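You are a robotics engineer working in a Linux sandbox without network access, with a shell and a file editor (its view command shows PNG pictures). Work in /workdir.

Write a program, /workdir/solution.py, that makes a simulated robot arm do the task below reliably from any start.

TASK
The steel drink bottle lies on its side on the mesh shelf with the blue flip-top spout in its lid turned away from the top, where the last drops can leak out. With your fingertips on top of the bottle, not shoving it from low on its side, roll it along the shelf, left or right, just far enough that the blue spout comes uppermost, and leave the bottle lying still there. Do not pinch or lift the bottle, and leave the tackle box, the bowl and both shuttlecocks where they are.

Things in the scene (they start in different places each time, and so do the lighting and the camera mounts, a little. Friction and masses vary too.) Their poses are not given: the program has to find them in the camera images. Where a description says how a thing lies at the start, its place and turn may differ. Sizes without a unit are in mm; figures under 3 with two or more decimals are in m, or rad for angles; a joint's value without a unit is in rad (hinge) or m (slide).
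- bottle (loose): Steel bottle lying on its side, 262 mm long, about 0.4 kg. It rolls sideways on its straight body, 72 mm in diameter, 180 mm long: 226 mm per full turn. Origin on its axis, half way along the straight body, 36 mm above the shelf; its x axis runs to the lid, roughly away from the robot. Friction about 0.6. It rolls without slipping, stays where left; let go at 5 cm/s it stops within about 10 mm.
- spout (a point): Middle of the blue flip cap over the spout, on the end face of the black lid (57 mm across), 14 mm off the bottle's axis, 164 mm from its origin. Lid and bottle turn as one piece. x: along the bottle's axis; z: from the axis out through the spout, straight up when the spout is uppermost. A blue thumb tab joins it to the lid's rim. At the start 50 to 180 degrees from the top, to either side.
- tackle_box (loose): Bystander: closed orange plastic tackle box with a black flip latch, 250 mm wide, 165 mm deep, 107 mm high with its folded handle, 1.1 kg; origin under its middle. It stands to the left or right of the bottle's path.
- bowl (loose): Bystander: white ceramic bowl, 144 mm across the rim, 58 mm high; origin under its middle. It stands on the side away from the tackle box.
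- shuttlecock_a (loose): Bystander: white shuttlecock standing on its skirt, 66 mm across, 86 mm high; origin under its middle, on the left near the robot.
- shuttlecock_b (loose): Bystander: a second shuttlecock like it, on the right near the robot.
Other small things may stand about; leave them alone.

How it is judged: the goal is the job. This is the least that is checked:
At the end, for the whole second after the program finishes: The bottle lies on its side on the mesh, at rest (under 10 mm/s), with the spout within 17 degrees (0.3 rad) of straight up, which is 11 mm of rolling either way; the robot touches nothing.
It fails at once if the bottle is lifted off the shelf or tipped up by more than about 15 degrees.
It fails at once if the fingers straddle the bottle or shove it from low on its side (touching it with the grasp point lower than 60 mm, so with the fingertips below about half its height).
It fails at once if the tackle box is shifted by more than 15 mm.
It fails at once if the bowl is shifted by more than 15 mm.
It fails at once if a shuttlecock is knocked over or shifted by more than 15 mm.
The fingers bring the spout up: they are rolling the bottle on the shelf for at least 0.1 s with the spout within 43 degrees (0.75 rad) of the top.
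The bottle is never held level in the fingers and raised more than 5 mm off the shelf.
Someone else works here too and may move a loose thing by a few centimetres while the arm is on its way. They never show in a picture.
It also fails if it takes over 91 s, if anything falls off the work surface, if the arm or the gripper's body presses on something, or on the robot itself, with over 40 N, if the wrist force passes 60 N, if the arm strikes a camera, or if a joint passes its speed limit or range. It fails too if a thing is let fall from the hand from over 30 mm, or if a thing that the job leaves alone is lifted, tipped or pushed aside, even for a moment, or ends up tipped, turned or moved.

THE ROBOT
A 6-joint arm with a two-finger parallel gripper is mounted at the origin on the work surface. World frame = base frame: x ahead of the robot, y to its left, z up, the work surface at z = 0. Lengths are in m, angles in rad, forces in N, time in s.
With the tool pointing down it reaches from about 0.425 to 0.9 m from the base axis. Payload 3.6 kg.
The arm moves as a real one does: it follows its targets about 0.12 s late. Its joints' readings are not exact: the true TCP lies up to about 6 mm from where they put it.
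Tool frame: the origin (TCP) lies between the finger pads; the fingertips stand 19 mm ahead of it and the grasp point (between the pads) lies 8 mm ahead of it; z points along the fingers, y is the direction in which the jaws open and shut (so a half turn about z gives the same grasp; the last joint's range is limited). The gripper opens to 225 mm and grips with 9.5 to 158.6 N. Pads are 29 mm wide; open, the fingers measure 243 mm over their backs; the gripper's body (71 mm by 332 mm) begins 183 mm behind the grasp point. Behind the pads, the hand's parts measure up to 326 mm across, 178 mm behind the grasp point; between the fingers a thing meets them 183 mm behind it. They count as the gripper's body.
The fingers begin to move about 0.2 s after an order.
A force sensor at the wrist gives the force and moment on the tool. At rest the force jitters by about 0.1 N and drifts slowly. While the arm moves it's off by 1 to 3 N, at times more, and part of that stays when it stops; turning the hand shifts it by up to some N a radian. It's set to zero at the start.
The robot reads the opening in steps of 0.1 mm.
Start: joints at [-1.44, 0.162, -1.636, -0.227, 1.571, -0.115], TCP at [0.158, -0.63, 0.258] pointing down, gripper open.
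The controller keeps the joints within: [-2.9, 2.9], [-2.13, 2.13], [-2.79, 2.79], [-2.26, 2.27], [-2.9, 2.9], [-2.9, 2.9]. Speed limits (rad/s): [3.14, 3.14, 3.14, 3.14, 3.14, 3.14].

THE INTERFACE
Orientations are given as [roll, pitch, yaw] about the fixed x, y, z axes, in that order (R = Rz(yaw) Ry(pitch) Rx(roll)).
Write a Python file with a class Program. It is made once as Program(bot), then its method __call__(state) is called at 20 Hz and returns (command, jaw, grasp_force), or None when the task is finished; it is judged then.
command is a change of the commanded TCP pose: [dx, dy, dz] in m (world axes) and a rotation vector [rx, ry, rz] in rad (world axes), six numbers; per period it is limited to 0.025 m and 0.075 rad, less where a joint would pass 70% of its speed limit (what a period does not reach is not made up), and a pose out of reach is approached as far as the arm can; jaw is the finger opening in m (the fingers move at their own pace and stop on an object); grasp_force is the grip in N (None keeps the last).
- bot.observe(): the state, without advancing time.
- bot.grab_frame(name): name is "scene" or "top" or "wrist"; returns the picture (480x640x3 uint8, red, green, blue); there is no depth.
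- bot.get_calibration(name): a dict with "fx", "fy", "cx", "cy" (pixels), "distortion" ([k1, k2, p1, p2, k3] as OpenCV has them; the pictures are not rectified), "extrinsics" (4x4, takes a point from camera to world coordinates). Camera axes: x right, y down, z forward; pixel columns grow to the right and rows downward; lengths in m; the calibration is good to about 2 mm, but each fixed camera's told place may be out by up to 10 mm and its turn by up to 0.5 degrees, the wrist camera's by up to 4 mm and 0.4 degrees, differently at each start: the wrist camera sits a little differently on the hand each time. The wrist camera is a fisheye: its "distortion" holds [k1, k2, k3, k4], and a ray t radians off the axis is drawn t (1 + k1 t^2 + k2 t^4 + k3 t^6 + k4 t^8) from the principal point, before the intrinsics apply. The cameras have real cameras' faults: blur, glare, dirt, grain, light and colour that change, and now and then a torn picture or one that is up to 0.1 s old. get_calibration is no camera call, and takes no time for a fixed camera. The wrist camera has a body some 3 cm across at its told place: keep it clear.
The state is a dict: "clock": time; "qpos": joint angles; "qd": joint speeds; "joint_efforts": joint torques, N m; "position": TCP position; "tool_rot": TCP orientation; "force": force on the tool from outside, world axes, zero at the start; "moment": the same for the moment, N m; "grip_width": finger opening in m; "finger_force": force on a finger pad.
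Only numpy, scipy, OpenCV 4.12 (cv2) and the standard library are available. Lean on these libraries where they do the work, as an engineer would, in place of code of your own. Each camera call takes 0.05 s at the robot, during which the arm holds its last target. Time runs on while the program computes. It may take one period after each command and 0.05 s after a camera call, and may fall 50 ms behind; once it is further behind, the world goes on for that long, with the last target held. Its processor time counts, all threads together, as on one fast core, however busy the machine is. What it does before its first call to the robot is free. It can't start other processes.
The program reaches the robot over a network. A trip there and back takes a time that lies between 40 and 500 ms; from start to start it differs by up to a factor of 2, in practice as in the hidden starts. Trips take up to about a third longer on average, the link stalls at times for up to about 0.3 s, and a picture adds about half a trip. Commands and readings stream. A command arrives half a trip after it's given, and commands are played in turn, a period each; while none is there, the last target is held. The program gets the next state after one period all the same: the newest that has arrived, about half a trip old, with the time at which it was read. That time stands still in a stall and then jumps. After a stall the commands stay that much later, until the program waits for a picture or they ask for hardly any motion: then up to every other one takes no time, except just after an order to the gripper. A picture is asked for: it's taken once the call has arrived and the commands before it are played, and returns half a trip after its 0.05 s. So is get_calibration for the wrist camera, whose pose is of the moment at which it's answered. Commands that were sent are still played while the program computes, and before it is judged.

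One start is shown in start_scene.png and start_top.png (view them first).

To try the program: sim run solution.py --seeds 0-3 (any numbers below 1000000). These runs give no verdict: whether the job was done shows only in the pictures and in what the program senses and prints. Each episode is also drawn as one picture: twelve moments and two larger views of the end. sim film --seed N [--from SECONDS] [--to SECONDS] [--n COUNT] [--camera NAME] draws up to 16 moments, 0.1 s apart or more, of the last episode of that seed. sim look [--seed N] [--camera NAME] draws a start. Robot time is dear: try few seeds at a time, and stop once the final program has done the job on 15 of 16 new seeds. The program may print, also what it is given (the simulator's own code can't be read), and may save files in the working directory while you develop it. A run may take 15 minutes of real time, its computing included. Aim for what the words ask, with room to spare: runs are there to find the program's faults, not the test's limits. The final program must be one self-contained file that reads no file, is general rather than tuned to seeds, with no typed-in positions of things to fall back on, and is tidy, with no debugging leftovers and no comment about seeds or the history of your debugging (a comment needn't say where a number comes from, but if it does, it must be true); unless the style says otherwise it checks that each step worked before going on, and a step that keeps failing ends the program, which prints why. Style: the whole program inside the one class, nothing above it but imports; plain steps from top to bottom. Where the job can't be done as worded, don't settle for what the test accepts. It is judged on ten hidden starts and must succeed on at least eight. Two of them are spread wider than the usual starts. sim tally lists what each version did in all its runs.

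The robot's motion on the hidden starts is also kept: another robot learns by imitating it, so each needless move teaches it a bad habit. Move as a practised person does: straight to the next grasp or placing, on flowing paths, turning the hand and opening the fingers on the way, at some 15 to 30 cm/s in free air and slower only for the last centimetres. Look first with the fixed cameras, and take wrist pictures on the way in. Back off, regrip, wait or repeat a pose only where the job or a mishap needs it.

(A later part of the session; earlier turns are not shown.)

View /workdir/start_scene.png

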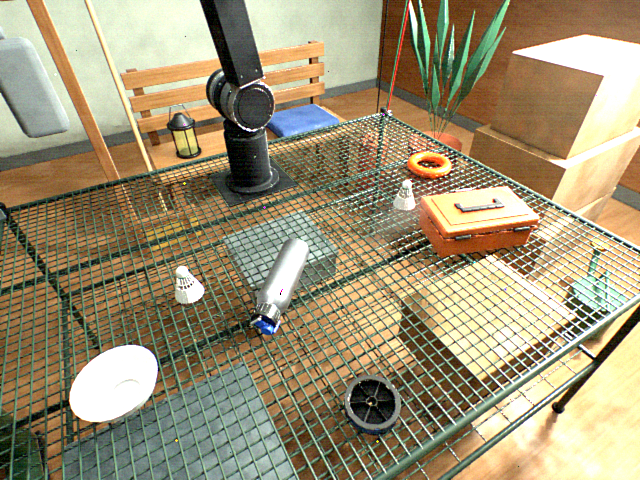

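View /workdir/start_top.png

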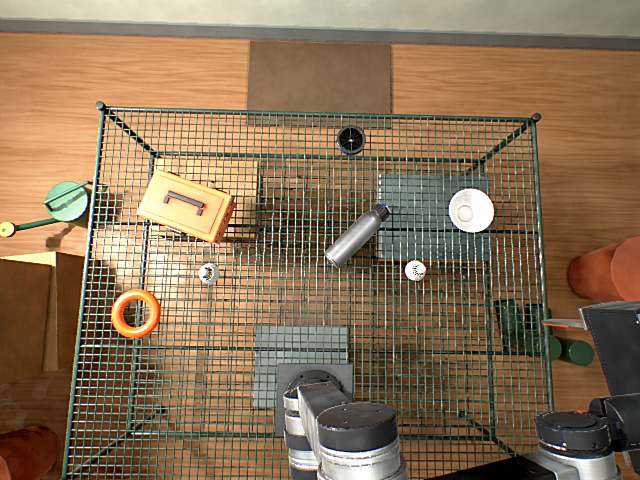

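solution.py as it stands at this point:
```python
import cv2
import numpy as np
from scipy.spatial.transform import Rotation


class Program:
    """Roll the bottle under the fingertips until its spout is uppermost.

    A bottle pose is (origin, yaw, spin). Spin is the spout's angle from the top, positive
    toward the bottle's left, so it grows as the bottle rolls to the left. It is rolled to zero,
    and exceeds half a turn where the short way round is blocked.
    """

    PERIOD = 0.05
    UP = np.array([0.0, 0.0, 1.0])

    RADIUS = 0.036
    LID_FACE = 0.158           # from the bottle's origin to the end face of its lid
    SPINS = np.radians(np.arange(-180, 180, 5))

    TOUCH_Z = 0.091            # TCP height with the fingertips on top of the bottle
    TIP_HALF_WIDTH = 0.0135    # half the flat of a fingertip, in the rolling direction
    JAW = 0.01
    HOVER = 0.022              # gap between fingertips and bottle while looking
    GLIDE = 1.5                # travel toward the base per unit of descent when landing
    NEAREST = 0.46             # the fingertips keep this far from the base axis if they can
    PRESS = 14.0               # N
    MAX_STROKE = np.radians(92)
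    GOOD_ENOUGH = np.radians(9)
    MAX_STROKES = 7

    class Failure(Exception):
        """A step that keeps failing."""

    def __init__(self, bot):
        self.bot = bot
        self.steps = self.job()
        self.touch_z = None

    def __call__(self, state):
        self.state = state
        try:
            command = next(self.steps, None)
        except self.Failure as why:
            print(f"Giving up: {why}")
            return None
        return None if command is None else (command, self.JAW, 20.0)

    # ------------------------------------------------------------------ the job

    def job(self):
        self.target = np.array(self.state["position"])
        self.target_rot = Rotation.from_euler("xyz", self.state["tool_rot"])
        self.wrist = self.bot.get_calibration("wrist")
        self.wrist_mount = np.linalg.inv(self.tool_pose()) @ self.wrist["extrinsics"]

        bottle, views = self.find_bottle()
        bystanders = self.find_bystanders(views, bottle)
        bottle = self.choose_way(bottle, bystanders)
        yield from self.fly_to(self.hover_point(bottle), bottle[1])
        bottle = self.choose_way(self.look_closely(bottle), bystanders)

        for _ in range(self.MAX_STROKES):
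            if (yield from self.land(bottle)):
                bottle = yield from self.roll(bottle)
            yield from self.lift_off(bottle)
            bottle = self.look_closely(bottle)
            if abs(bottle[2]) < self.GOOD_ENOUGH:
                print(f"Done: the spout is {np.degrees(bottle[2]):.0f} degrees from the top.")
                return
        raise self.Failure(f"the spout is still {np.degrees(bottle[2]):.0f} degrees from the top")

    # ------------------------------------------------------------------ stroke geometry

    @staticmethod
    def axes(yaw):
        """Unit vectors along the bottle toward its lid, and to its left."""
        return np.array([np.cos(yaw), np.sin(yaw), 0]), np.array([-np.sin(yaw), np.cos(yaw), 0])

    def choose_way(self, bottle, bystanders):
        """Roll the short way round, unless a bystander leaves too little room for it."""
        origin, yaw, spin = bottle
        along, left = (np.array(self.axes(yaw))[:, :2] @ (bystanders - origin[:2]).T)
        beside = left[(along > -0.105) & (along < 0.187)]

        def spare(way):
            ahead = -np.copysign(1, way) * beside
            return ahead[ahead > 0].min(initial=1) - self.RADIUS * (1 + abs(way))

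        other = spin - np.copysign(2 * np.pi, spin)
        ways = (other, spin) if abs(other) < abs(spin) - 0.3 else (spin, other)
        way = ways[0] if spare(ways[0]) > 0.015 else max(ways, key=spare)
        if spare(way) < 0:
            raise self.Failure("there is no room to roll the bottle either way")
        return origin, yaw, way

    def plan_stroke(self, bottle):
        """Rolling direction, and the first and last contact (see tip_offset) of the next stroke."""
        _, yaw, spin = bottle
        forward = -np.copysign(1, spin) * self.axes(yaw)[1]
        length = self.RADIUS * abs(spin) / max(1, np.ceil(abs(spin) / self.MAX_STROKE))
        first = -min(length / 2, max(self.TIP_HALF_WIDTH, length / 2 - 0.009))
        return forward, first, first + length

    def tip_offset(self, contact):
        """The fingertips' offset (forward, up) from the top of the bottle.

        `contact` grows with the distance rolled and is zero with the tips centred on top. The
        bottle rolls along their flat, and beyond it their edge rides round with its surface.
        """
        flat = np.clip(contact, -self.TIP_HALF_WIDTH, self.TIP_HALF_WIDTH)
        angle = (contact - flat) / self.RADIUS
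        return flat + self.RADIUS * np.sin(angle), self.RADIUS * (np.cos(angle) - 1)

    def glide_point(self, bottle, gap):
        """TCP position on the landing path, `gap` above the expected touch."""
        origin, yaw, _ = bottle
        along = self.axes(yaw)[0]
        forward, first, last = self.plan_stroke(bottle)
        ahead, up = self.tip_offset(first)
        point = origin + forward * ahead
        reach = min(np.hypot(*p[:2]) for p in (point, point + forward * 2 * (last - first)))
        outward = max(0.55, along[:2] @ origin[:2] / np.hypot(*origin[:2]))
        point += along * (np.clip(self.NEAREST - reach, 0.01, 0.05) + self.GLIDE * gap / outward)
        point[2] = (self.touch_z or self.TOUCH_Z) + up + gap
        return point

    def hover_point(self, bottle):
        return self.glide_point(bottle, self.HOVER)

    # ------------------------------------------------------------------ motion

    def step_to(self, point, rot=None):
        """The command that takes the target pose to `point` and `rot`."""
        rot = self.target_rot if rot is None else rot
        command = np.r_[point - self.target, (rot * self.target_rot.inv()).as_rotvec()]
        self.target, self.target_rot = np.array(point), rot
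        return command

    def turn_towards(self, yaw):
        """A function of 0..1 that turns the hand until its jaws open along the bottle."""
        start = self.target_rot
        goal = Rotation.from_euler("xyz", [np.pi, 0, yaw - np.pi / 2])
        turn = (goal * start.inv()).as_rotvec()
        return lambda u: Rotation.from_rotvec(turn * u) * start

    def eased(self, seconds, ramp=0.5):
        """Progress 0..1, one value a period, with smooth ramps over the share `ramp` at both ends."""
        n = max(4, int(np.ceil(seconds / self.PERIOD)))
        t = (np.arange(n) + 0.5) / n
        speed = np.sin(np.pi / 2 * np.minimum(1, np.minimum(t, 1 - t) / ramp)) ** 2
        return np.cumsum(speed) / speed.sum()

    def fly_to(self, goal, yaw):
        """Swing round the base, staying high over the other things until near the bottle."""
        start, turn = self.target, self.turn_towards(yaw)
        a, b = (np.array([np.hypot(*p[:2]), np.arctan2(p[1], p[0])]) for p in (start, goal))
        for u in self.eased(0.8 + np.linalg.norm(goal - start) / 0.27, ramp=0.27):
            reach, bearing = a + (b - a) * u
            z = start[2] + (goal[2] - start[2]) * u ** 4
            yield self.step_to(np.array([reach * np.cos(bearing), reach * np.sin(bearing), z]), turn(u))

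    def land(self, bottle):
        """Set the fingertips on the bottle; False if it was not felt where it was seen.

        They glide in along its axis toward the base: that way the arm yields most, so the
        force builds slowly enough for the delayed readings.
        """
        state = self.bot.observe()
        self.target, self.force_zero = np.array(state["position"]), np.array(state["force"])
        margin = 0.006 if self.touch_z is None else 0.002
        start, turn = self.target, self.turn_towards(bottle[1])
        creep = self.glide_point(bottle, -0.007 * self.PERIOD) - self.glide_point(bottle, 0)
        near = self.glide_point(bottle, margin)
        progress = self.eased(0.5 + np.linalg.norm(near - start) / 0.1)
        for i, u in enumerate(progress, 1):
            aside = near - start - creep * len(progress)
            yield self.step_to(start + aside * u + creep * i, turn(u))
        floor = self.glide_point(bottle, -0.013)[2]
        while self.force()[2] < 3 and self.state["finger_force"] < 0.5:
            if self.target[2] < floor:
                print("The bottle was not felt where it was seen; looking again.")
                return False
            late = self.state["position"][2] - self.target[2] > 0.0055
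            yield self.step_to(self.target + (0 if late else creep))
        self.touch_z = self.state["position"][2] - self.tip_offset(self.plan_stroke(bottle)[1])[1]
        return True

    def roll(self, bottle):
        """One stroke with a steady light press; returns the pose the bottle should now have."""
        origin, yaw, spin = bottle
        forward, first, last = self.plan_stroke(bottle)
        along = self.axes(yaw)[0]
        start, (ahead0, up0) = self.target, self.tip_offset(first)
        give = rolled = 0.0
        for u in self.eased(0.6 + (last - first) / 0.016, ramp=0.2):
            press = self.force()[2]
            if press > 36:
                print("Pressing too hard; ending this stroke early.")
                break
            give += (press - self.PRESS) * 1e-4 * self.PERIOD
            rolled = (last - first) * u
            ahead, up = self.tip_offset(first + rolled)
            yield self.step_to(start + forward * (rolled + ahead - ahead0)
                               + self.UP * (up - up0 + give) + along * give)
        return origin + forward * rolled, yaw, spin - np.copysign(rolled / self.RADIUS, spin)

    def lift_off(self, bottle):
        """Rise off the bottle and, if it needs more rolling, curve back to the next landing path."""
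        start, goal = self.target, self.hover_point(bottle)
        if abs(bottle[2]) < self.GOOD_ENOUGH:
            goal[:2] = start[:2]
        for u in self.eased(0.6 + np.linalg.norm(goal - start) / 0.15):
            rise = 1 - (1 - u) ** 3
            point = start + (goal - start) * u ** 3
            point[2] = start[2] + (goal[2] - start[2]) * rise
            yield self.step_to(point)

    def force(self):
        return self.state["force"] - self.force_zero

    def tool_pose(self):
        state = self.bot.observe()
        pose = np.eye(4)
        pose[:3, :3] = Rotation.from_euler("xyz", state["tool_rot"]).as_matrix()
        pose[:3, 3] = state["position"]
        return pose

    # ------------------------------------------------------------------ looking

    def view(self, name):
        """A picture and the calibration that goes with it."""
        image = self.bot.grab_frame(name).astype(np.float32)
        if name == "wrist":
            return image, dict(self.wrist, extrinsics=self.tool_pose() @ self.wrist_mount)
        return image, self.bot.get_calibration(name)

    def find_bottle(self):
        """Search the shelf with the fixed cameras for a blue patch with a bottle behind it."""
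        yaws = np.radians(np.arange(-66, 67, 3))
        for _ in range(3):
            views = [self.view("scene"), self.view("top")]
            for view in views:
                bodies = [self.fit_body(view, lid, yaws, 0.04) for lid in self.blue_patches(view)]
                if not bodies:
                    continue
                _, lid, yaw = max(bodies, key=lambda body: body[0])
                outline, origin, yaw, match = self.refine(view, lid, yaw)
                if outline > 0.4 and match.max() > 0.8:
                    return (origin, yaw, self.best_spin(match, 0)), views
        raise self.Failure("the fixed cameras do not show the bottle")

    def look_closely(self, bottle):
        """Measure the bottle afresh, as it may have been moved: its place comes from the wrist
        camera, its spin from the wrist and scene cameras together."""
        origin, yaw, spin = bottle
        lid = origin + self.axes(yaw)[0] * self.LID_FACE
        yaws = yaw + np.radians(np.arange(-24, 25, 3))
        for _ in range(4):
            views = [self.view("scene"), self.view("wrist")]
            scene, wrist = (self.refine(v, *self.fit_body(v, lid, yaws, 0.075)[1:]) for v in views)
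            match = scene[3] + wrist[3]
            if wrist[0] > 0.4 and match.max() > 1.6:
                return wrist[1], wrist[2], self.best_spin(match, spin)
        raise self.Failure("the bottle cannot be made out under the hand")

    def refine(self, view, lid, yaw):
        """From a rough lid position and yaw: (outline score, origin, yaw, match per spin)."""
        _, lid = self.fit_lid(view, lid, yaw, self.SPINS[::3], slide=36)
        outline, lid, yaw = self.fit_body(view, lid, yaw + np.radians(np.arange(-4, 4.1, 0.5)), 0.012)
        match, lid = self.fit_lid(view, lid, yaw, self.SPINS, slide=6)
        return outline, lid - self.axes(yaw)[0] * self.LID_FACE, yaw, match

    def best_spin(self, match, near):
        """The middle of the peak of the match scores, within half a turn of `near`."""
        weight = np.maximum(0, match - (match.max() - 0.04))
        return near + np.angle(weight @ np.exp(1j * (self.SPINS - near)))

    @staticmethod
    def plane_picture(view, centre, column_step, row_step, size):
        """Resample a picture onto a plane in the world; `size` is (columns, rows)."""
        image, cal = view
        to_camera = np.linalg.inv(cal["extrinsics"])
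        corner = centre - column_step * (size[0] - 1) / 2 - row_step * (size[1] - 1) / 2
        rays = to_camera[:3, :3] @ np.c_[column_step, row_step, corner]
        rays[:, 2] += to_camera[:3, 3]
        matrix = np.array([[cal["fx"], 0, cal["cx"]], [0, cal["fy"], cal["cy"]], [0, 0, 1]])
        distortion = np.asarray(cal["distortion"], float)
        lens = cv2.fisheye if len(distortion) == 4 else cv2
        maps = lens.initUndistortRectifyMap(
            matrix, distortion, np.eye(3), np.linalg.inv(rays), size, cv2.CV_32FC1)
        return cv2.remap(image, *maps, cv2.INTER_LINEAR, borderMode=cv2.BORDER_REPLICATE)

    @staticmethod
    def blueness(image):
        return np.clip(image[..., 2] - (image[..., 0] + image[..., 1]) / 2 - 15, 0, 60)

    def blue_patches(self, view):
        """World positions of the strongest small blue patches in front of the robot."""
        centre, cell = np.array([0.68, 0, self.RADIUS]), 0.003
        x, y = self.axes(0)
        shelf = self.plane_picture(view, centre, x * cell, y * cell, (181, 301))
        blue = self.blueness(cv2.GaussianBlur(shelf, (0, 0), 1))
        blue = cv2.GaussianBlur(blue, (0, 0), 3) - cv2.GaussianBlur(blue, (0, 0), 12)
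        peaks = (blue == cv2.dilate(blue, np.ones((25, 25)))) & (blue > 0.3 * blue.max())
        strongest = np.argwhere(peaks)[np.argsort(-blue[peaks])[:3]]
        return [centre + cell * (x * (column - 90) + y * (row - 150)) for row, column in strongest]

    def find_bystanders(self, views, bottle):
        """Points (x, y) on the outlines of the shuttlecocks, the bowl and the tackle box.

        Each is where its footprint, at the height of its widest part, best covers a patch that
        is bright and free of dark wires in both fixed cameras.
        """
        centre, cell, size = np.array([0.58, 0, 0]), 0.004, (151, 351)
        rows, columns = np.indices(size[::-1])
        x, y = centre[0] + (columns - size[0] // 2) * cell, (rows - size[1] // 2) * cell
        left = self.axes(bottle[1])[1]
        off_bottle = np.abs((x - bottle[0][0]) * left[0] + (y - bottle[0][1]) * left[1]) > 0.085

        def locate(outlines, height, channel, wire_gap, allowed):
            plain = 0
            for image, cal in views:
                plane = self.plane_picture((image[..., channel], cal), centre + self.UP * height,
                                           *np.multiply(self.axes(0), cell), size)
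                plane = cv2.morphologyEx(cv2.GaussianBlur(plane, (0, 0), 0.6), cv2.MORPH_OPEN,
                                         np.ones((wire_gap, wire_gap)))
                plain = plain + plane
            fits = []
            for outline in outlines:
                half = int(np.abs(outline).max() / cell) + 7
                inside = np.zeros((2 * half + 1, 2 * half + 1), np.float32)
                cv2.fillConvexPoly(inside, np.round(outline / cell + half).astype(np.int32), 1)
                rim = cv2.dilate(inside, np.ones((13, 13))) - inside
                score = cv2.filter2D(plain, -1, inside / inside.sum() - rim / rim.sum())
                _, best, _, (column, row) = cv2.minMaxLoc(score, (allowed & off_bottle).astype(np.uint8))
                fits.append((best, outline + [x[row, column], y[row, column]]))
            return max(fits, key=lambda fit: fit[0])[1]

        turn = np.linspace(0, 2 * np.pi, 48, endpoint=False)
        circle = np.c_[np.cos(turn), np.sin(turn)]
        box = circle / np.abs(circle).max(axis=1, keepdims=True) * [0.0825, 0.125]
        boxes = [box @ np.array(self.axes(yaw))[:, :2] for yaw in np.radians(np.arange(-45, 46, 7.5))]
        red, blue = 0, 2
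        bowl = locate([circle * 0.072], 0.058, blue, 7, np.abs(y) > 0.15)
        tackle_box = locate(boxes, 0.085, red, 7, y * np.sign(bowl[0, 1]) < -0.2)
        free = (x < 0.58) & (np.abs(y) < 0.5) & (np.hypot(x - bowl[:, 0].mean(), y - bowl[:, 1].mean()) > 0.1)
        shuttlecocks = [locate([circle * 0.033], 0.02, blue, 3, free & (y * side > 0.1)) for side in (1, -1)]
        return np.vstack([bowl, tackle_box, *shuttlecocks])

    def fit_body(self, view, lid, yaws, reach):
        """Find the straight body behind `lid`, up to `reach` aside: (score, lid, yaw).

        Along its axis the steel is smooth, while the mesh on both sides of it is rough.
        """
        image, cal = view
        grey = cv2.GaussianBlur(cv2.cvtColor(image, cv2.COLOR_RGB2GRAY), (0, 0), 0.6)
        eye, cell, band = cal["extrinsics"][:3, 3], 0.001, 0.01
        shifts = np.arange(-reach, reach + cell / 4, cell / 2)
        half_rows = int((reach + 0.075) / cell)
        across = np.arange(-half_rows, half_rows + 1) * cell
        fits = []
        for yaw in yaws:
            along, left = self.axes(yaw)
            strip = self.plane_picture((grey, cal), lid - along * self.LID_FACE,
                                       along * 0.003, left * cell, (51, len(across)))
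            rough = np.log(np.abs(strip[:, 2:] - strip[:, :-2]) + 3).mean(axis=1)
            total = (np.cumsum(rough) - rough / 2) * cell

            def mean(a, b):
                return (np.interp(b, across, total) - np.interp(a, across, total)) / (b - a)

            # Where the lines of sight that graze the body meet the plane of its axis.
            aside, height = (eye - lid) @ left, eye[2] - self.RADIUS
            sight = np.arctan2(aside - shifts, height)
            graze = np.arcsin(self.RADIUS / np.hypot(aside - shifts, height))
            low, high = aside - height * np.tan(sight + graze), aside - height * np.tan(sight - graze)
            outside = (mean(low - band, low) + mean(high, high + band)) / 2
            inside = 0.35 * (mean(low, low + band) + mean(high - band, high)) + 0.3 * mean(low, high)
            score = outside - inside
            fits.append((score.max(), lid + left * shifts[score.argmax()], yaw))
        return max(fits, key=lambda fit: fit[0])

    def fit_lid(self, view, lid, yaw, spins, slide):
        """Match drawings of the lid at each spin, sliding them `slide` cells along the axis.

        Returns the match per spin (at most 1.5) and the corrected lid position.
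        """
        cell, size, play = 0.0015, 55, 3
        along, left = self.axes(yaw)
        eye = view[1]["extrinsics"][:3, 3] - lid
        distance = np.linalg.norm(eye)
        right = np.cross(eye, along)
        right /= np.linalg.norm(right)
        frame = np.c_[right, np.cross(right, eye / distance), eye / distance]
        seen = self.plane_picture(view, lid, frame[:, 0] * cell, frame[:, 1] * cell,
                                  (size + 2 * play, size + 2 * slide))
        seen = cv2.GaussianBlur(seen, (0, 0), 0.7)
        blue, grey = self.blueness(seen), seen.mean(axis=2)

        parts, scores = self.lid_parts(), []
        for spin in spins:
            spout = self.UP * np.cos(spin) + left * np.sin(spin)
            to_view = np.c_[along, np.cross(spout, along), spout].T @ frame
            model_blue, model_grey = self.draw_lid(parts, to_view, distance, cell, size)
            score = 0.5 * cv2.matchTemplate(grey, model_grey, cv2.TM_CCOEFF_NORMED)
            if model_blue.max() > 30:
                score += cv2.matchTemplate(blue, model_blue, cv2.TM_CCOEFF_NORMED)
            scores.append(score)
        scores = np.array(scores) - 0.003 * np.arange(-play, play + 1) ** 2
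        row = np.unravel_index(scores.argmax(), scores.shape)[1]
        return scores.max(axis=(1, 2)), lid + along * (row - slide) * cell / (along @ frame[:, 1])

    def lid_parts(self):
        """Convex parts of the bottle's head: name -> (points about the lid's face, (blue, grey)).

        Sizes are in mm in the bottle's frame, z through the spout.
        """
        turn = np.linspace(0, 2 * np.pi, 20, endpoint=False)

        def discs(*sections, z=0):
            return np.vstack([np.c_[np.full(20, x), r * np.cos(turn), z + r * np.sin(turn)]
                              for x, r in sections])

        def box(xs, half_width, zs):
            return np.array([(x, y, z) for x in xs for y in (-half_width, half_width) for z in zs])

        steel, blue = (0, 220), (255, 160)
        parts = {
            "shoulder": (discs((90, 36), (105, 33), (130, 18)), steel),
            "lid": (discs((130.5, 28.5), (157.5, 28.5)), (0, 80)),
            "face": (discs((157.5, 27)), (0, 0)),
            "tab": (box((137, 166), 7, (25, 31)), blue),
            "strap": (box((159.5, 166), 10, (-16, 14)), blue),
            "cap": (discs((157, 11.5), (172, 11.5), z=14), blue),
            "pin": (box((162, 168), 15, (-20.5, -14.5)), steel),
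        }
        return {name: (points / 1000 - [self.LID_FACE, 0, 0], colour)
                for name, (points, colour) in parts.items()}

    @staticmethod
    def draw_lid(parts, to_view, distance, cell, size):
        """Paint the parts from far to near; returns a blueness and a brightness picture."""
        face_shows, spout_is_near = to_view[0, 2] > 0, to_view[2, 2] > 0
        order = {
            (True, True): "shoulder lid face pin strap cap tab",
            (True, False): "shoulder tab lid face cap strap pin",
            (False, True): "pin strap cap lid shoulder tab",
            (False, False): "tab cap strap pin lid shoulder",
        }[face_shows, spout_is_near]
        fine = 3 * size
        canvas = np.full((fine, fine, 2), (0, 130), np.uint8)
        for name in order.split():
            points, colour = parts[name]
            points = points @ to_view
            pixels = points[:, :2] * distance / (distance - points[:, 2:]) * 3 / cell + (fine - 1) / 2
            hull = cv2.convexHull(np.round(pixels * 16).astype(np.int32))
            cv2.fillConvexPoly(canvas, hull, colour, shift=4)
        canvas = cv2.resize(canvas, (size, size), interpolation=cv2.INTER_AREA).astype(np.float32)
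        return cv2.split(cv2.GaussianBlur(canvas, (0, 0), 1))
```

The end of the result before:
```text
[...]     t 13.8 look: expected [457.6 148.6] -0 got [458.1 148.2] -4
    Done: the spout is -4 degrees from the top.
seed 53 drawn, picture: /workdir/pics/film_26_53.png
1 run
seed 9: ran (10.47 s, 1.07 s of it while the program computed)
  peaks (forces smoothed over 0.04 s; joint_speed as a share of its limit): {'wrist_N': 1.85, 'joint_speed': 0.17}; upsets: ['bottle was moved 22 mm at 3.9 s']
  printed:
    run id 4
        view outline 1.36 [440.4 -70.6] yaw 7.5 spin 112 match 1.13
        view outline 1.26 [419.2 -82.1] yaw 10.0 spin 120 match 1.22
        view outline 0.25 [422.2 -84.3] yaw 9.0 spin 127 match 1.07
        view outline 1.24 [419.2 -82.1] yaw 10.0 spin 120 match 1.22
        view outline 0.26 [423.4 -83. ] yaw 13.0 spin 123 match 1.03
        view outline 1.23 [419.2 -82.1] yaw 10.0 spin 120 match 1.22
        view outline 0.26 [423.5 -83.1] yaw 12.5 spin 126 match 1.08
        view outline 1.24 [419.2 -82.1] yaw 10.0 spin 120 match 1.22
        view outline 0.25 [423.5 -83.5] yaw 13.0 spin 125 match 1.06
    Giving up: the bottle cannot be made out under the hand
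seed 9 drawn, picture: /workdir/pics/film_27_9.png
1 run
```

```bash
cd /workdir; cat > wv.py <<'E'
import pickle,sys,cv2,numpy as np
a=[]
for r in sys.argv[1:]:
    d=pickle.load(open('runs/r%03d.pkl'%int(r),'rb'));w=[v for v in d['views'] if v[0]=='wrist']
    a.append(np.hstack([cv2.resize(v[1][170:320,200:460],None,fx=2.4,fy=2.4,interpolation=cv2.INTER_CUBIC) for v in (w[0],w[1],w[-1])]))
cv2.imwrite('s.png',np.vstack(a)[...,::-1])
E
python3 wv.py 1 2 3 4
```

View /workdir/s.png

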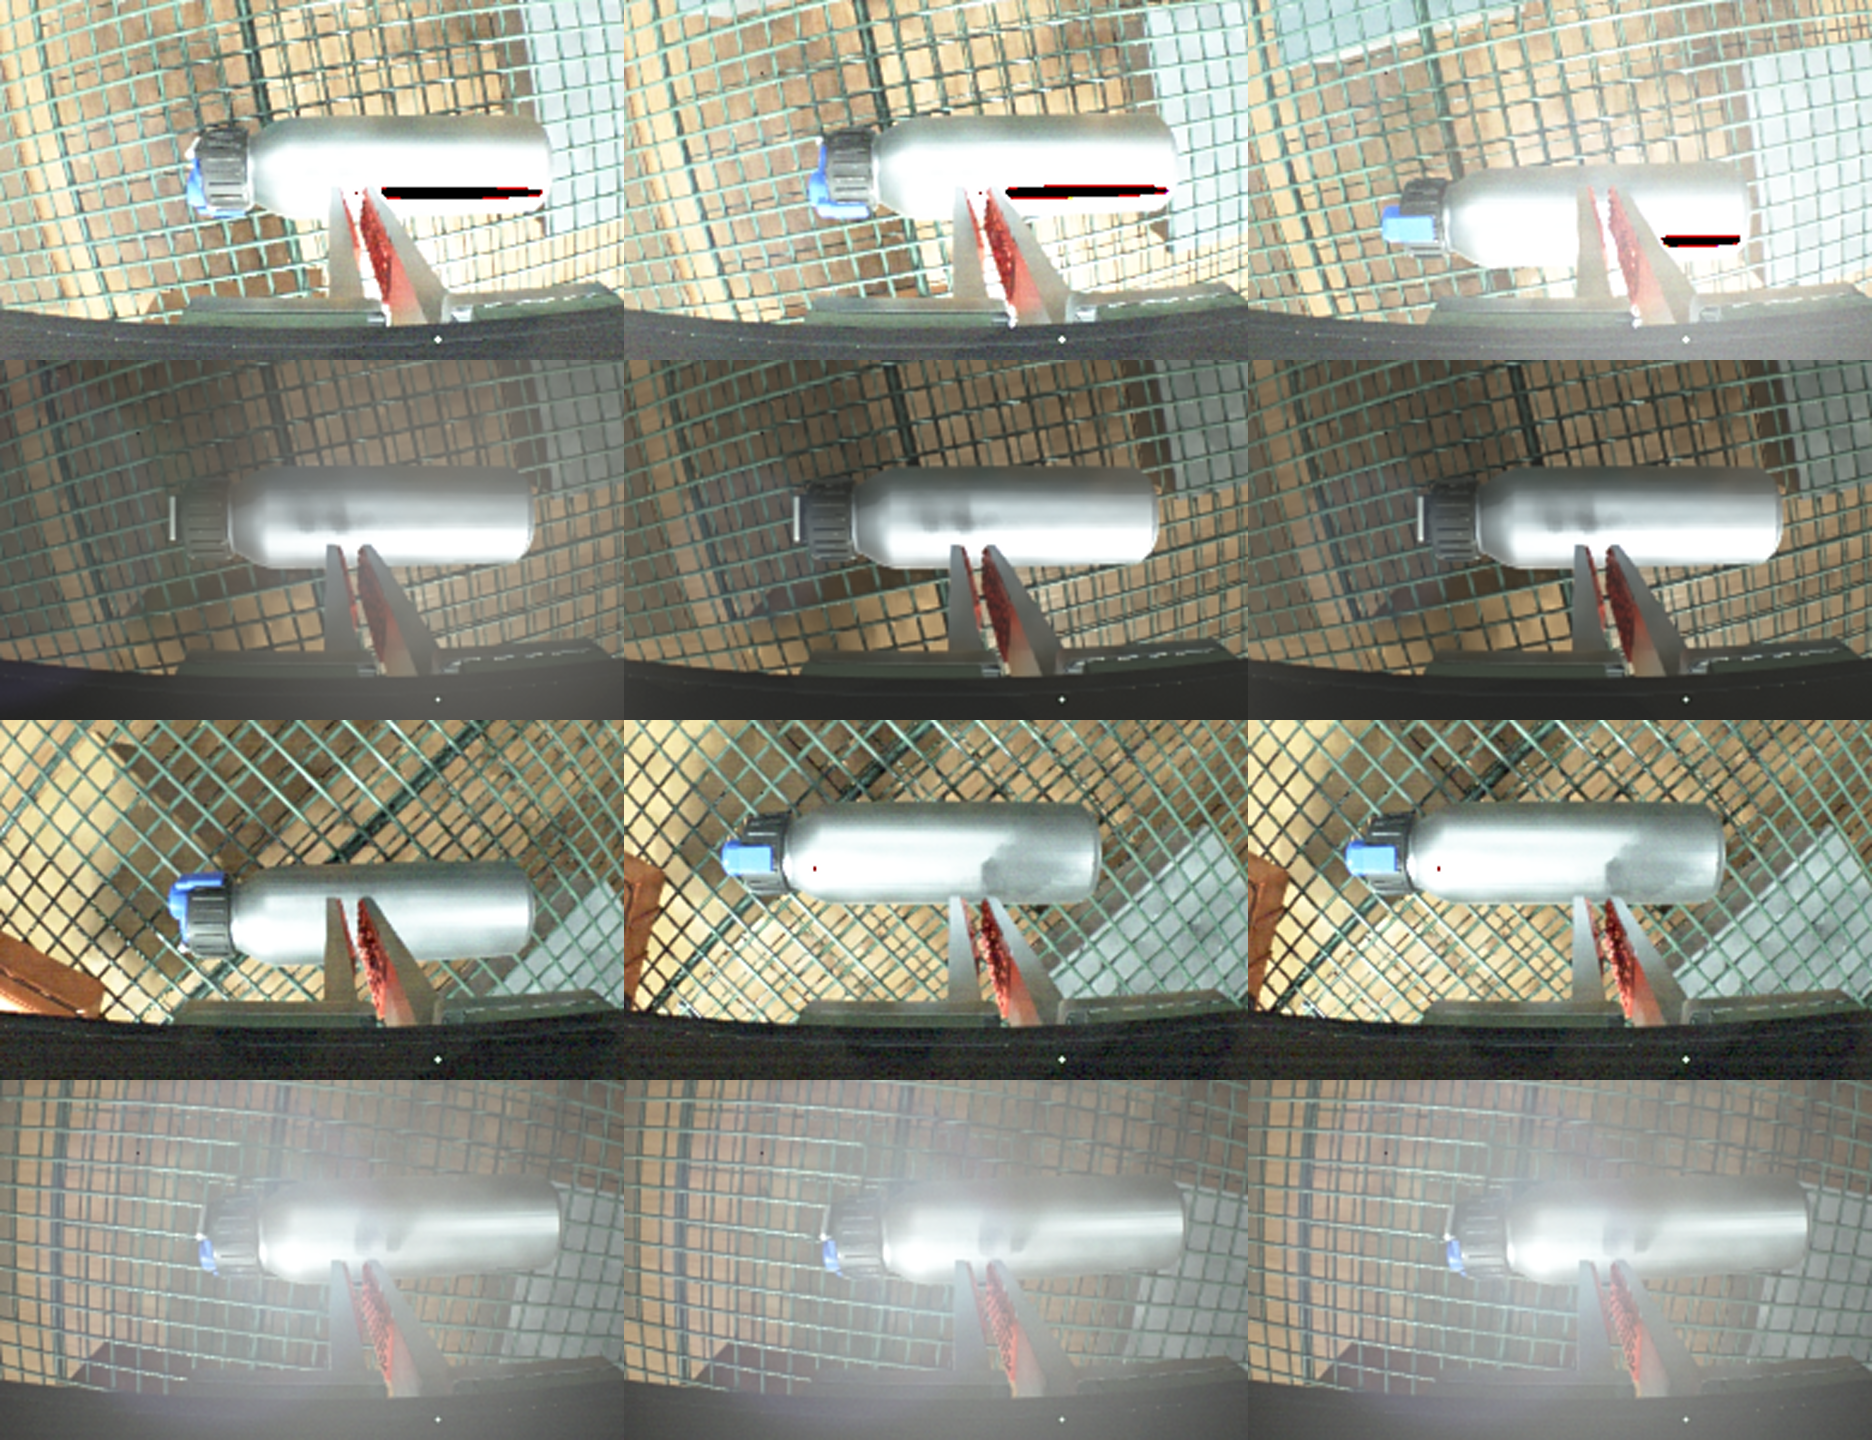

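```bash
cd /workdir; python3 - <<'E'
s=open('solution.py').read()
a="            rough = np.log(np.abs(strip[:, 2:] - strip[:, :-2]) + 3).mean(axis=1)\n"
assert a in s
s=s.replace(a,"""            ripple = np.abs(2 * strip[:, 2:-2] - strip[:, 4:] - strip[:, :-4])
            rough = np.log(ripple + 0.2 * np.median(ripple) + 0.5).mean(axis=1)
""").replace("(51, len(across))","(55, len(across))")
open('sol_b.py','w').write(s)
E
cat > tw.py <<'E'
import pickle,glob,numpy as np,cv2,sys,importlib
rng=np.random.default_rng(0)
Ps=[importlib.import_module(m).Program(None) for m in sys.argv[1:]]
for f in sorted(glob.glob('runs/*.pkl')):
    d=pickle.load(open(f,'rb'));V=d['views']
    for i,v in enumerate(V):
        if v[0]!='wrist' or (i>2 and V[i-2][3]==v[3] and V[i-2][0]=='wrist'):continue
        p=Ps[0];sv=(V[i-1][1].astype(np.float32),V[i-1][2]);p.view=lambda n:sv;b,_=p.find_bottle()
        lid=b[0]+p.axes(b[1])[0]*.158;yaws=b[1]+np.radians(np.arange(-24,25,3));l=p.axes(b[1])[1]
        im=v[1].astype(np.float32);line=f[5:9]
        for p in Ps:
          line+=' ||'
          for x in(im,im*.4+130,im+rng.normal(0,22,im.shape),im*.5+100+rng.normal(0,10,im.shape),np.roll(im,(-110),0)):
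            w=(np.clip(x,0,255).round().astype(np.float32),v[2]);o,c,y,m=p.refine(w,*p.fit_body(w,lid,yaws,.075)[1:])
            line+=' | %.2f %5.1f %4.1f'%(o,(c-b[0])@l*1e3,np.degrees(y-b[1]))
        print(line)
E
python3 tw.py solution sol_b
```

```text
r000 || | 0.69   8.7  4.0 | 0.47   8.6  5.5 | 0.37   8.5  3.5 | 0.36   8.1  5.5 | 0.28 -68.9  6.5 || | 1.00   8.7  4.0 | 0.93   9.0  4.0 | 0.41   7.3  8.0 | 0.41   9.5  4.0 | 0.38 -89.6  8.5
r000 || | 0.68  10.8 -1.0 | 0.47  10.8 -1.0 | 0.42  11.5 -2.5 | 0.38  11.1  1.0 | 0.38 -57.7  7.0 || | 1.09  11.4 -0.5 | 1.01  10.9 -0.5 | 0.49  10.7 -2.0 | 0.51  11.3 -1.0 | 0.40 -77.2  4.5
r000 || | 1.08   7.9  1.5 | 0.78   7.9  1.5 | 0.70   9.4 -0.5 | 0.59   7.5  3.0 | 0.38 -23.3 -12.0 || | 1.54   8.1  1.5 | 1.43   8.1  1.5 | 0.80   7.5  2.0 | 0.87   7.9  0.5 | 0.59 -24.3 -12.0
r001 || | 1.19   1.7 -1.5 | 0.83   2.5  0.0 | 0.77   1.8 -1.0 | 0.60   1.8 -1.0 | 0.40 -35.5  7.5 || | 1.58   2.5  0.0 | 1.44   2.5  0.0 | 0.88   1.9 -0.5 | 0.81   1.8 -1.0 | 0.51 -37.2 -1.0
r001 || | 1.15   2.9 -0.5 | 0.80   2.9 -0.5 | 0.70   2.9 -0.5 | 0.55   1.9 -0.5 | 0.42 -33.2  6.5 || | 1.48   3.7  1.0 | 1.38   3.7  1.0 | 0.79   3.2  1.0 | 0.78   4.2  1.0 | 0.53 -33.9  6.0
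r001 || | 0.68   5.9 -0.5 | 0.47   5.4 -0.5 | 0.41  -8.9 10.0 | 0.28   5.2  1.0 | 0.25 -63.7  3.5 || | 1.05   5.4 -0.5 | 0.98   4.9 -0.5 | 0.43   5.8 -1.0 | 0.38   4.0  2.0 | 0.37 -60.9  7.0
r002 || | 0.65   0.3  2.0 | 0.39  -5.9 -8.0 | 0.32  -8.1 -7.0 | 0.26  -6.8 -8.0 | 0.22 -30.1  6.0 || | 1.15   0.9  2.5 | 1.00   0.9  2.5 | 0.39  -0.7 -11.5 | 0.34  -5.8 -8.5 | 0.53 -30.7  4.5
r003 || | 0.88  -5.1  2.5 | 0.64  -5.1  2.5 | 0.62  -5.5  3.0 | 0.50  -5.8  2.0 | 0.35 -79.0  4.0 || | 1.09  -5.5  3.0 | 0.99  -5.4  1.5 | 0.63  -5.2  1.0 | 0.60  -5.5  3.0 | 0.41 -78.5  4.0
r003 || | 1.29  -6.3  2.5 | 0.97  -6.3  2.5 | 0.97  -5.7  3.0 | 0.84  -5.6  3.5 | 0.26 -52.2  5.5 || | 1.48  -5.7  3.0 | 1.41  -6.2  1.0 | 0.95  -6.3  2.5 | 0.95  -5.9  2.0 | 0.44 -54.1  6.0
r004 || | 0.25  -2.7 -1.0 | 0.15  -2.8  1.0 | 0.15 -19.0  1.0 | 0.09  35.7 10.0 | 0.15 -28.4  5.5 || | 0.71  -3.0 -1.5 | 0.62  -2.7  0.0 | 0.20   0.1  0.5 | 0.20 -20.0  0.0 | 0.32 -27.7  6.0
```

```bash
cd /workdir; cp sol_b.py solution.py; python3 - <<'E'
s=open('solution.py').read()
def rep(a,b):
    global s
    assert s.count(a)==1,a
    s=s.replace(a,b)
def between(a,b,new):
    global s
    i=s.index(a);j=s.index(b,i);s=s[:i]+new+s[j:]
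rep("import cv2\n","from types import SimpleNamespace\n\nimport cv2\n")
between("        yaws = np.radians(np.arange(-66, 67, 3))","    def best_spin",'''        for _ in range(3):
            views = [self.view("scene"), self.view("top")]
            for view in views:
                fits = [self.fit_bottle(view, lid, 0, turn=66, reach=0.045) for lid in self.blue_patches(view)]
                fits = [fit for fit in fits if fit.clear]
                if fits:
                    fit = max(fits, key=lambda fit: fit.outline + fit.match.max())
                    return (fit.origin, fit.yaw, self.best_spin(fit.match, 0)), views
        raise self.Failure("the fixed cameras do not show the bottle")

    def look_closely(self, bottle):
        """Measure the bottle afresh, as it may have been moved or have slipped.

        The wrist camera tells best where it is under the hand, the scene camera how it is spun.
        """
        origin, yaw, spin = bottle
        lid = origin + self.axes(yaw)[0] * self.LID_FACE
        for _ in range(5):
            scene_view, wrist_view = self.view("scene"), self.view("wrist")
            scene = self.fit_bottle(scene_view, lid, yaw, turn=24, reach=0.075)
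            if scene.clear:
                wrist = self.fit_bottle(wrist_view, scene.lid, scene.yaw, turn=3, reach=0.024)
                spin = self.best_spin(scene.match + 0.5 * wrist.match, spin)
                if wrist.outline > 0.35:
                    self.scene_error = scene.origin - wrist.origin
                    return wrist.origin, (scene.yaw + wrist.yaw) / 2, spin
                if self.scene_error is not None:
                    return scene.origin - self.scene_error, scene.yaw, spin
            else:
                wrist = self.fit_bottle(wrist_view, lid, yaw, turn=24, reach=0.075)
                if wrist.clear:
                    return wrist.origin, wrist.yaw, self.best_spin(scene.match + wrist.match, spin)
        raise self.Failure("the bottle cannot be made out under the hand")

    def fit_bottle(self, view, lid, yaw, turn, reach):
        """Fit the bottle within `turn` degrees of `yaw`, its lid within `reach` of `lid`."""
        _, lid, yaw = self.fit_body(view, lid, yaw + np.radians(np.arange(-turn, turn + 1, 3)), reach)
        _, lid = self.fit_lid(view, lid, yaw, self.SPINS[::3], reach)
        outline, lid, yaw = self.fit_body(view, lid, yaw + np.radians(np.arange(-3, 3.1, 0.5)), 0.01)
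        match, lid = self.fit_lid(view, lid, yaw, self.SPINS, 0.009)
        return SimpleNamespace(lid=lid, origin=lid - self.axes(yaw)[0] * self.LID_FACE, yaw=yaw,
                               outline=outline, match=match, clear=outline > 0.5 and match.max() > 0.8)

''')
rep("        self.touch_z = None\n","        self.touch_z = None       # TOUCH_Z as felt\n        self.scene_error = None   # how far off the scene camera places the bottle\n")
rep("spins, slide):","spins, reach):")
rep("sliding them `slide` cells along the axis","sliding them up to `reach` along the axis")
rep("        cell, size, play = 0.0015, 55, 3\n","        cell, size, play = 0.0015, 55, 3\n        slide = round(reach / cell)\n")
between("        grey = cv2.GaussianBlur(cv2.cvtColor","        shifts =",'''        eye, cell, band = cal["extrinsics"][:3, 3], 0.001, 0.01
        blur = 0.0018 * cal["fx"] / np.linalg.norm(eye - lid)
        grey = cv2.GaussianBlur(cv2.cvtColor(image, cv2.COLOR_RGB2GRAY), (0, 0), blur)
''')
rep("margin = 0.006 if","margin = 0.005 if")
open('solution.py','w').write(s)
s=open('dbg_tail.py').read()
between("    def refine","    def look_cl",'''    def fit_bottle(s,*a,**k):
        r=super().fit_bottle(*a,**k); print('    view outline %.2f'%r.outline,(r.origin[:2]*1e3).round(1),'yaw %.1f spin %.0f match %.2f'%(np.degrees(r.yaw),np.degrees(s.best_spin(r.match,0)),r.match.max())); return r
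    def choose_way(s,b,o):
        r=super().choose_way(b,o); print('  way %.0f -> %.0f'%(np.degrees(b[2]),np.degrees(r[2]))); return r
''')
open('dbg_tail.py','w').write(s)
E
cat > tw.py <<'E'
import pickle,glob,numpy as np,cv2,sys
from solution import Program
rng=np.random.default_rng(0)
bad=lambda im:(im,im*.4+130,im+rng.normal(0,25,im.shape),im*.5+100+rng.normal(0,12,im.shape),cv2.GaussianBlur(im,(0,0),1.5))
q=lambda x:np.clip(x,0,255).round().astype(np.float32)
p=Program(None)
for f in sorted(glob.glob('data/*.pkl')):
    d=pickle.load(open(f,'rb'));line=f[5:8]
    for x in bad(d['scene'][0].astype(np.float32)):
        v=(q(x),d['cscene']);fits=[p.fit_bottle(v,l,0,66,.045) for l in p.blue_patches(v)];r=max(fits,key=lambda r:r.outline+r.match.max())
        line+=' | %d %.2f %.2f %4.0f %4.0f %3.0f %4.0f'%(len(fits),r.outline,r.match.max(),*(r.origin[:2]*1e3),np.degrees(r.yaw),np.degrees(p.best_spin(r.match,0)))
    print(line)
for f in sorted(glob.glob('runs/*.pkl')):
    d=pickle.load(open(f,'rb'));V=d['views']
    for i,v in enumerate(V):
        if v[0]!='wrist' or (i>2 and V[i-2][3]==v[3] and V[i-2][0]=='wrist'):continue
        sv=(V[i-1][1].astype(np.float32),V[i-1][2]);p.view=lambda n:sv;b,_=p.find_bottle()
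        lid=b[0]+p.axes(b[1])[0]*.158;l=p.axes(b[1])[1];line=f[5:9]
        for x in bad(v[1].astype(np.float32)):
            r=p.fit_bottle((q(x),v[2]),lid,b[1],3,.024)
            line+=' | %.2f %5.1f %5.1f %4.1f'%(r.outline,(r.origin-b[0])@l*1e3,(r.origin-b[0])@p.axes(b[1])[0]*1e3,np.degrees(r.yaw-b[1]))
        print(line)
E
python3 tw.py
```

```text
s00 | 1 1.55 1.10  425   10 -10   94 | 1 1.44 1.07  425   11 -10   97 | 1 1.16 1.07  425   10 -10   94 | 1 0.97 1.04  424   11  -9   97 | 1 1.17 1.11  426    9 -12   90
s01 | 1 1.52 0.99  532   48 -10 -147 | 1 1.34 0.94  531   47 -10 -154 | 2 0.82 1.01  533   47  -9 -134 | 1 0.68 1.09  532   48  -8 -133 | 1 1.06 1.18  531   48  -7 -132
s02 | 1 1.55 1.18  494   22 -27  152 | 1 1.41 1.14  494   22 -27  153 | 1 0.92 1.16  495   23 -28  152 | 1 0.81 1.11  495   22 -28  152 | 1 1.00 1.10  493   23 -29  146
s03 | 1 1.96 1.17  470    8  -8  150 | 1 1.78 1.14  470    8  -8  153 | 1 1.25 1.17  470    8  -8  151 | 1 0.98 1.14  470    9  -8  150 | 1 1.17 1.18  468    8  -6  153
s04 | 1 0.90 0.99  472  133  14  -45 | 1 0.86 1.00  472  133  14  -46 | 1 0.77 1.09  471  133  18  -61 | 1 0.68 0.98  472  133  14  -44 | 1 0.77 1.12  468  135  20  -63
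s05 | 1 1.67 1.12  483   23 -12  -76 | 1 1.51 1.05  483   23 -13  -74 | 1 0.91 1.09  483   23 -13  -74 | 1 0.84 1.02  483   24 -14  -73 | 1 1.06 1.01  484   24 -16  -66
s06 | 1 1.56 1.07  506   -3 -11   57 | 1 1.42 0.97  505   -3 -10   60 | 1 0.98 1.07  506   -2 -10   58 | 1 0.84 0.95  505   -3 -10   58 | 1 1.15 1.08  505   -4 -10   59
s07 | 1 1.97 1.09  511  177   5 -127 | 1 1.71 1.00  511  176   6 -129 | 1 0.92 1.07  511  176   6 -125 | 1 0.75 1.00  510  177   6 -132 | 1 1.16 1.08  510  179   5 -136
s08 | 1 1.96 1.05  490   62  14   86 | 1 1.79 0.97  491   63  13   86 | 1 1.05 1.00  489   63  15   89 | 1 0.97 0.97  490   62  14   85 | 1 1.04 1.07  487   62  15   92
s09 | 1 1.76 1.17  439  -70   8  119 | 1 1.63 1.07  439  -71   7  123 | 1 1.14 1.16  439  -71   9  119 | 1 1.14 1.08  439  -71   7  121 | 1 1.10 1.06  440  -70   6   93
s10 | 1 1.49 1.27  436   -1  -8 -140 | 1 1.35 1.22  436   -1  -8 -143 | 1 0.69 1.23  436   -1  -8 -139 | 1 0.72 1.20  436   -1  -8 -142 | 1 0.94 1.25  436   -1  -8 -141
s11 | 1 1.69 1.18  500  -18 -19  175 | 1 1.52 1.16  500  -18 -18  176 | 1 1.05 1.18  498  -18 -18  177 | 1 0.84 1.15  499  -19 -18  177 | 1 1.18 1.06  498  -17 -21  162
s12 | 1 1.83 1.17  422   52   7  -88 | 1 1.64 1.11  420   51  10  -89 | 1 1.06 1.15  419   51  10  -91 | 1 0.92 1.11  419   50  10  -89 | 1 1.15 1.18  421   53   7  -87
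s13 | 1 1.49 1.19  471   76   5  -71 | 1 1.38 1.19  471   76   5  -70 | 1 0.95 1.15  471   75   6  -72 | 1 0.86 1.07  471   76   7  -76 | 1 0.97 1.20  472   76   6  -71
s14 | 1 1.24 1.22  451   71   6  140 | 1 1.17 1.16  452   71   6  142 | 1 0.86 1.17  451   70   6  141 | 1 0.76 1.19  450   70   6  143 | 1 0.91 1.17  452   74   3  135
s15 | 1 1.40 1.28  478  118 -30  159 | 1 1.25 1.28  478  117 -30  160 | 1 0.69 1.26  476  118 -29  160 | 1 0.72 1.21  476  118 -28  165 | 1 0.81 1.24  477  120 -29  160
s16 | 1 1.98 1.15  474  140 -14  168 | 1 1.74 1.13  473  140 -14  166 | 2 1.14 1.10  473  140 -13  170 | 1 0.84 1.12  473  140 -14  166 | 1 1.12 1.03  473  140 -16  146
s17 | 1 1.92 1.10  461  156   5   86 | 1 1.70 1.04  459  157   6   92 | 1 0.92 1.09  459  157   6   91 | 1 0.79 1.05  460  157   5   92 | 1 1.08 1.14  456  155   8   95
s18 | 1 1.67 1.06  410  -67 -35  128 | 1 1.54 1.03  411  -67 -34  131 | 1 1.08 1.03  410  -67 -34  129 | 1 0.87 1.02  411  -67 -34  132 | 1 1.06 1.01  411  -66 -34  128
s19 | 1 1.62 1.19  498 -190 -14  128 | 1 1.46 1.17  497 -190 -14  132 | 1 0.91 1.18  498 -189 -14  130 | 1 0.74 1.18  497 -190 -14  132 | 1 1.00 1.19  496 -189 -16  126
r000 | 0.92   9.4  -5.4  4.5 | 0.84   9.1  -5.5  5.5 | 0.47   9.0  -5.4  5.0 | 0.41   7.6  -5.4  5.5 | 0.69   9.0  -5.4  5.0
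r000 | 1.01  11.2  -1.6  1.0 | 0.93  11.2  -1.6  1.0 | 0.53  12.0  -1.5  0.0 | 0.52  11.6  -1.6 -1.5 | 0.81  13.1  -1.6  0.5
r000 | 1.49   8.5  -4.0  1.0 | 1.37   8.5  -4.0  1.0 | 0.88   8.0  -5.5  1.0 | 0.76   7.4  -4.8  1.5 | 1.22   8.2  -5.5  2.0
r001 | 1.44   3.2  10.3  2.5 | 1.32   3.3  11.8  2.5 | 0.85   2.7  10.3  2.5 | 0.79   2.3  10.3  3.0 | 1.05   3.2  10.3  2.5
r001 | 1.38   4.0  10.6  0.0 | 1.27   3.7  10.6  1.0 | 0.84   2.9  10.6 -0.5 | 0.80   2.8  10.6 -1.0 | 1.10   4.6  10.5  2.5
r001 | 0.96   5.6  13.9  0.5 | 0.88   5.6  13.9  0.5 | 0.34   4.6  12.2 -1.0 | 0.43   5.6  13.9  0.5 | 0.80   5.9  12.4 -0.5
r002 | 0.96   1.8  -3.4  2.0 | 0.81   1.3  -3.4  2.0 | 0.44 -10.5  20.6 -6.0 | 0.29  -3.7 -29.5 -6.0 | 0.67   2.6  -1.9  3.0
r003 | 0.95  -4.8  -4.8  6.0 | 0.89  -4.8  -4.8  6.0 | 0.64  -4.5  -4.7  5.0 | 0.52  -4.5  -4.7  5.0 | 0.78  -3.0  -4.8  5.0
r003 | 1.36  -4.3  -8.0  1.0 | 1.28  -4.6  -8.0 -0.5 | 0.88  -5.0  -8.0  0.0 | 0.89  -4.0  -8.0  0.0 | 1.10  -3.9  -8.1  2.0
r004 | 0.63  -2.7   1.5 -1.0 | 0.52  -2.3   3.0  1.0 | 0.17 -14.6   5.1 -3.5 | 0.24 -11.3   2.2 -5.0 | 0.40  -2.1   1.4  1.5
```

```bash
cd /workdir; python3 - <<'E'
s=open('solution.py').read()
def rep(a,b):
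    global s
    assert s.count(a)==1,a
    s=s.replace(a,b)
def between(a,b,new):
    global s
    i=s.index(a);j=s.index(b,i);s=s[:i]+new+s[j:]
rep("0.0015, 55, 3","0.0015, 55, 7")
between("        scores = np.array(scores) - 0.003","    def lid_parts",'''        scores = np.array(scores) - 0.0007 * np.arange(-play, play + 1) ** 2
        _, row, column = np.unravel_index(scores.argmax(), scores.shape)
        shift = np.linalg.solve(frame[:2, :2].T, [(column - play) * cell, (row - slide) * cell])
        return scores.max(axis=(1, 2)), lid + np.r_[shift, 0]

''')
between("        _, lid, yaw = self.fit_body(view, lid, yaw + np.radians(np.arange(-turn","        return SimpleN",'''        for yaws, spins in ((np.arange(-turn, turn + 1, 3), self.SPINS[::3]), (np.arange(-2, 3), self.SPINS)):
            outline, lid, yaw = self.fit_body(view, lid, yaw + np.radians(yaws), reach)
            middle = lid - self.axes(yaw)[0] * self.LID_FACE
            match, lid = self.fit_lid(view, lid, yaw, spins, reach)
            yaw = np.arctan2(lid[1] - middle[1], lid[0] - middle[0])
            reach = 0.008
''')
rep('''its lid within `reach` of `lid`."""''','''its lid within `reach` of `lid`.

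        A coarse pass, then a fine one; the axis runs from the middle of the body to the lid.
        """''')
open('solution.py','w').write(s)
E
python3 tw.py
```

```text
s00 | 1 1.56 1.10  426   10 -10   94 | 1 1.44 1.07  425   10 -11   99 | 1 1.16 1.08  425   11 -11   94 | 1 0.93 1.07  426   11 -11   97 | 1 1.17 1.12  424    9 -11   90
s01 | 1 1.51 1.18  531   48  -6 -132 | 1 1.37 1.12  531   48  -6 -133 | 2 0.79 1.17  532   48  -6 -131 | 1 0.68 1.11  531   48  -6 -133 | 1 1.05 1.19  531   48  -6 -132
s02 | 1 1.57 1.18  494   22 -26  152 | 1 1.43 1.15  494   22 -26  154 | 1 0.92 1.16  495   22 -27  152 | 1 0.82 1.12  495   23 -26  152 | 1 1.00 1.13  493   23 -27  151
s03 | 1 1.98 1.18  470    8  -7  151 | 1 1.78 1.15  470    8  -7  153 | 1 1.26 1.18  469    8  -8  152 | 1 0.99 1.14  469    9  -8  151 | 1 1.18 1.18  469    8  -8  150
s04 | 1 0.90 1.11  471  133  20  -63 | 1 0.86 1.05  470  133  18  -55 | 1 0.74 1.10  471  133  20  -62 | 1 0.68 1.05  470  133  18  -57 | 1 0.78 1.13  468  135  19  -61
s05 | 1 1.69 1.12  483   23 -12  -76 | 1 1.52 1.06  483   23 -12  -74 | 1 0.91 1.10  483   23 -12  -74 | 1 0.85 1.04  482   24 -12  -74 | 1 1.07 1.10  483   24 -12  -75
s06 | 1 1.57 1.08  505   -3 -10   58 | 1 1.46 0.96  506   -3 -11   60 | 1 0.99 1.07  506   -2 -11   58 | 1 0.84 0.95  506   -4 -11   59 | 1 1.16 1.08  504   -4 -10   58
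s07 | 1 1.98 1.10  511  177   5 -128 | 1 1.71 1.00  512  177   5 -129 | 1 0.94 1.07  510  176   5 -125 | 1 0.75 1.01  511  177   5 -130 | 1 1.15 1.08  510  178   5 -135
s08 | 1 1.98 1.06  491   63  13   85 | 1 1.80 0.97  492   63  12   86 | 1 1.05 1.02  492   63  12   82 | 1 0.95 0.98  491   62  13   86 | 1 1.04 1.09  490   65  11   82
s09 | 1 1.74 1.17  438  -70  10  119 | 1 1.63 1.13  437  -71  10  128 | 1 1.10 1.16  438  -71  10  119 | 1 1.16 1.13  437  -71  10  126 | 1 1.11 1.19  436  -70  10  121
s10 | 1 1.50 1.27  436   -1  -8 -141 | 1 1.35 1.22  436   -1  -8 -144 | 1 0.67 1.24  436   -1  -9 -139 | 1 0.72 1.20  437   -1  -9 -143 | 1 0.92 1.25  435   -2  -8 -142
s11 | 1 1.71 1.19  499  -18 -18  176 | 1 1.55 1.16  499  -18 -18  176 | 1 1.05 1.18  498  -18 -17  177 | 1 0.84 1.16  499  -19 -18  177 | 1 1.17 1.16  497  -17 -18  175
s12 | 1 1.84 1.17  421   51   9  -89 | 1 1.66 1.11  421   51   9  -87 | 1 1.09 1.16  421   51   9  -88 | 1 0.93 1.11  421   51   8  -87 | 1 1.15 1.19  420   52   8  -89
s13 | 1 1.49 1.18  473   76   4  -70 | 1 1.38 1.19  472   76   4  -69 | 1 0.96 1.17  473   75   5  -70 | 1 0.88 1.14  472   77   3  -69 | 1 0.97 1.22  472   78   3  -68
s14 | 1 1.25 1.21  450   71   6  141 | 1 1.16 1.16  450   71   6  143 | 1 0.84 1.17  451   71   6  142 | 1 0.75 1.20  450   71   6  144 | 1 0.91 1.21  449   73   5  142
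s15 | 1 1.40 1.28  478  117 -31  158 | 1 1.26 1.28  478  117 -31  160 | 1 0.69 1.27  476  117 -30  160 | 1 0.72 1.27  477  117 -30  161 | 1 0.82 1.27  478  120 -31  157
s16 | 1 2.00 1.15  471  140 -12  168 | 1 1.77 1.14  472  140 -12  167 | 2 1.14 1.11  472  140 -13  169 | 1 0.84 1.13  473  140 -13  167 | 1 1.13 1.14  472  140 -13  167
s17 | 1 1.93 1.09  460  156   6   84 | 1 1.71 1.03  459  156   6   90 | 1 0.93 1.09  459  157   6   90 | 1 0.79 1.05  460  156   6   91 | 1 1.09 1.14  457  156   6   92
s18 | 1 1.71 1.05  411  -68 -34  128 | 1 1.55 1.03  410  -66 -35  132 | 1 1.09 1.03  409  -67 -34  128 | 1 0.90 1.02  410  -66 -35  133 | 1 1.05 1.02  410  -66 -35  128
s19 | 1 1.65 1.18  498 -190 -14  128 | 1 1.47 1.17  497 -190 -14  132 | 1 0.92 1.18  498 -189 -14  129 | 1 0.72 1.18  498 -190 -14  132 | 1 1.01 1.20  497 -189 -15  128
r000 | 0.90   8.9  -4.3  1.1 | 0.82   8.9  -4.3  1.1 | 0.46   8.6  -4.5  1.0 | 0.41   7.6  -4.0  1.3 | 0.69   9.1  -4.6  1.0
r000 | 1.01  11.1  -4.2  1.3 | 0.92  11.1  -4.2  1.3 | 0.55  12.4  -4.5  0.6 | 0.51  12.2  -3.1  1.0 | 0.80  12.7  -4.4  0.1
r000 | 1.50   8.0  -3.1  0.6 | 1.38   8.0  -3.1  0.6 | 0.92   8.0  -3.1  0.6 | 0.75   7.5  -3.1  0.6 | 1.24   8.0  -3.1  0.6
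r001 | 1.45   2.2  10.8  1.0 | 1.31   2.1  12.0 -0.6 | 0.85   2.1  10.5 -0.1 | 0.78   2.0  11.9 -0.2 | 1.06   1.6  10.8  0.2
r001 | 1.39   4.4  11.9 -1.3 | 1.28   4.3  11.8 -1.3 | 0.84   2.8  12.1 -1.0 | 0.81   3.5  10.5 -0.6 | 1.09   4.8  11.8 -1.3
r001 | 0.96   5.1  14.3  0.2 | 0.86   5.0  18.6  3.3 | 0.37   4.8  14.6  0.7 | 0.41   5.1  19.0  3.1 | 0.81   5.9  13.1  0.6
r002 | 0.96   1.4  -1.8  2.5 | 0.80   1.4  -1.8  2.5 | 0.31   1.9  23.6  1.6 | 0.25 -15.3   0.3  4.6 | 0.67   3.2  -1.8  2.1
r003 | 0.98  -4.4  -4.8 -0.8 | 0.92  -4.4  -4.8 -0.8 | 0.65  -5.7  -4.8 -0.1 | 0.55  -4.7  -4.9 -0.7 | 0.78  -2.7  -5.0 -1.3
r003 | 1.38  -4.5  -8.0 -0.9 | 1.30  -4.2  -8.1 -1.0 | 0.90  -4.4  -8.0 -1.0 | 0.89  -4.5  -8.3 -2.6 | 1.10  -3.9  -9.9 -1.7
r004 | 0.62  -2.6   3.5  1.0 | 0.52  -3.0   4.4 -0.4 | 0.15   2.2   2.9 -0.6 | 0.10  -8.4   2.6  2.3 | 0.40  -2.5   3.1  0.5
```

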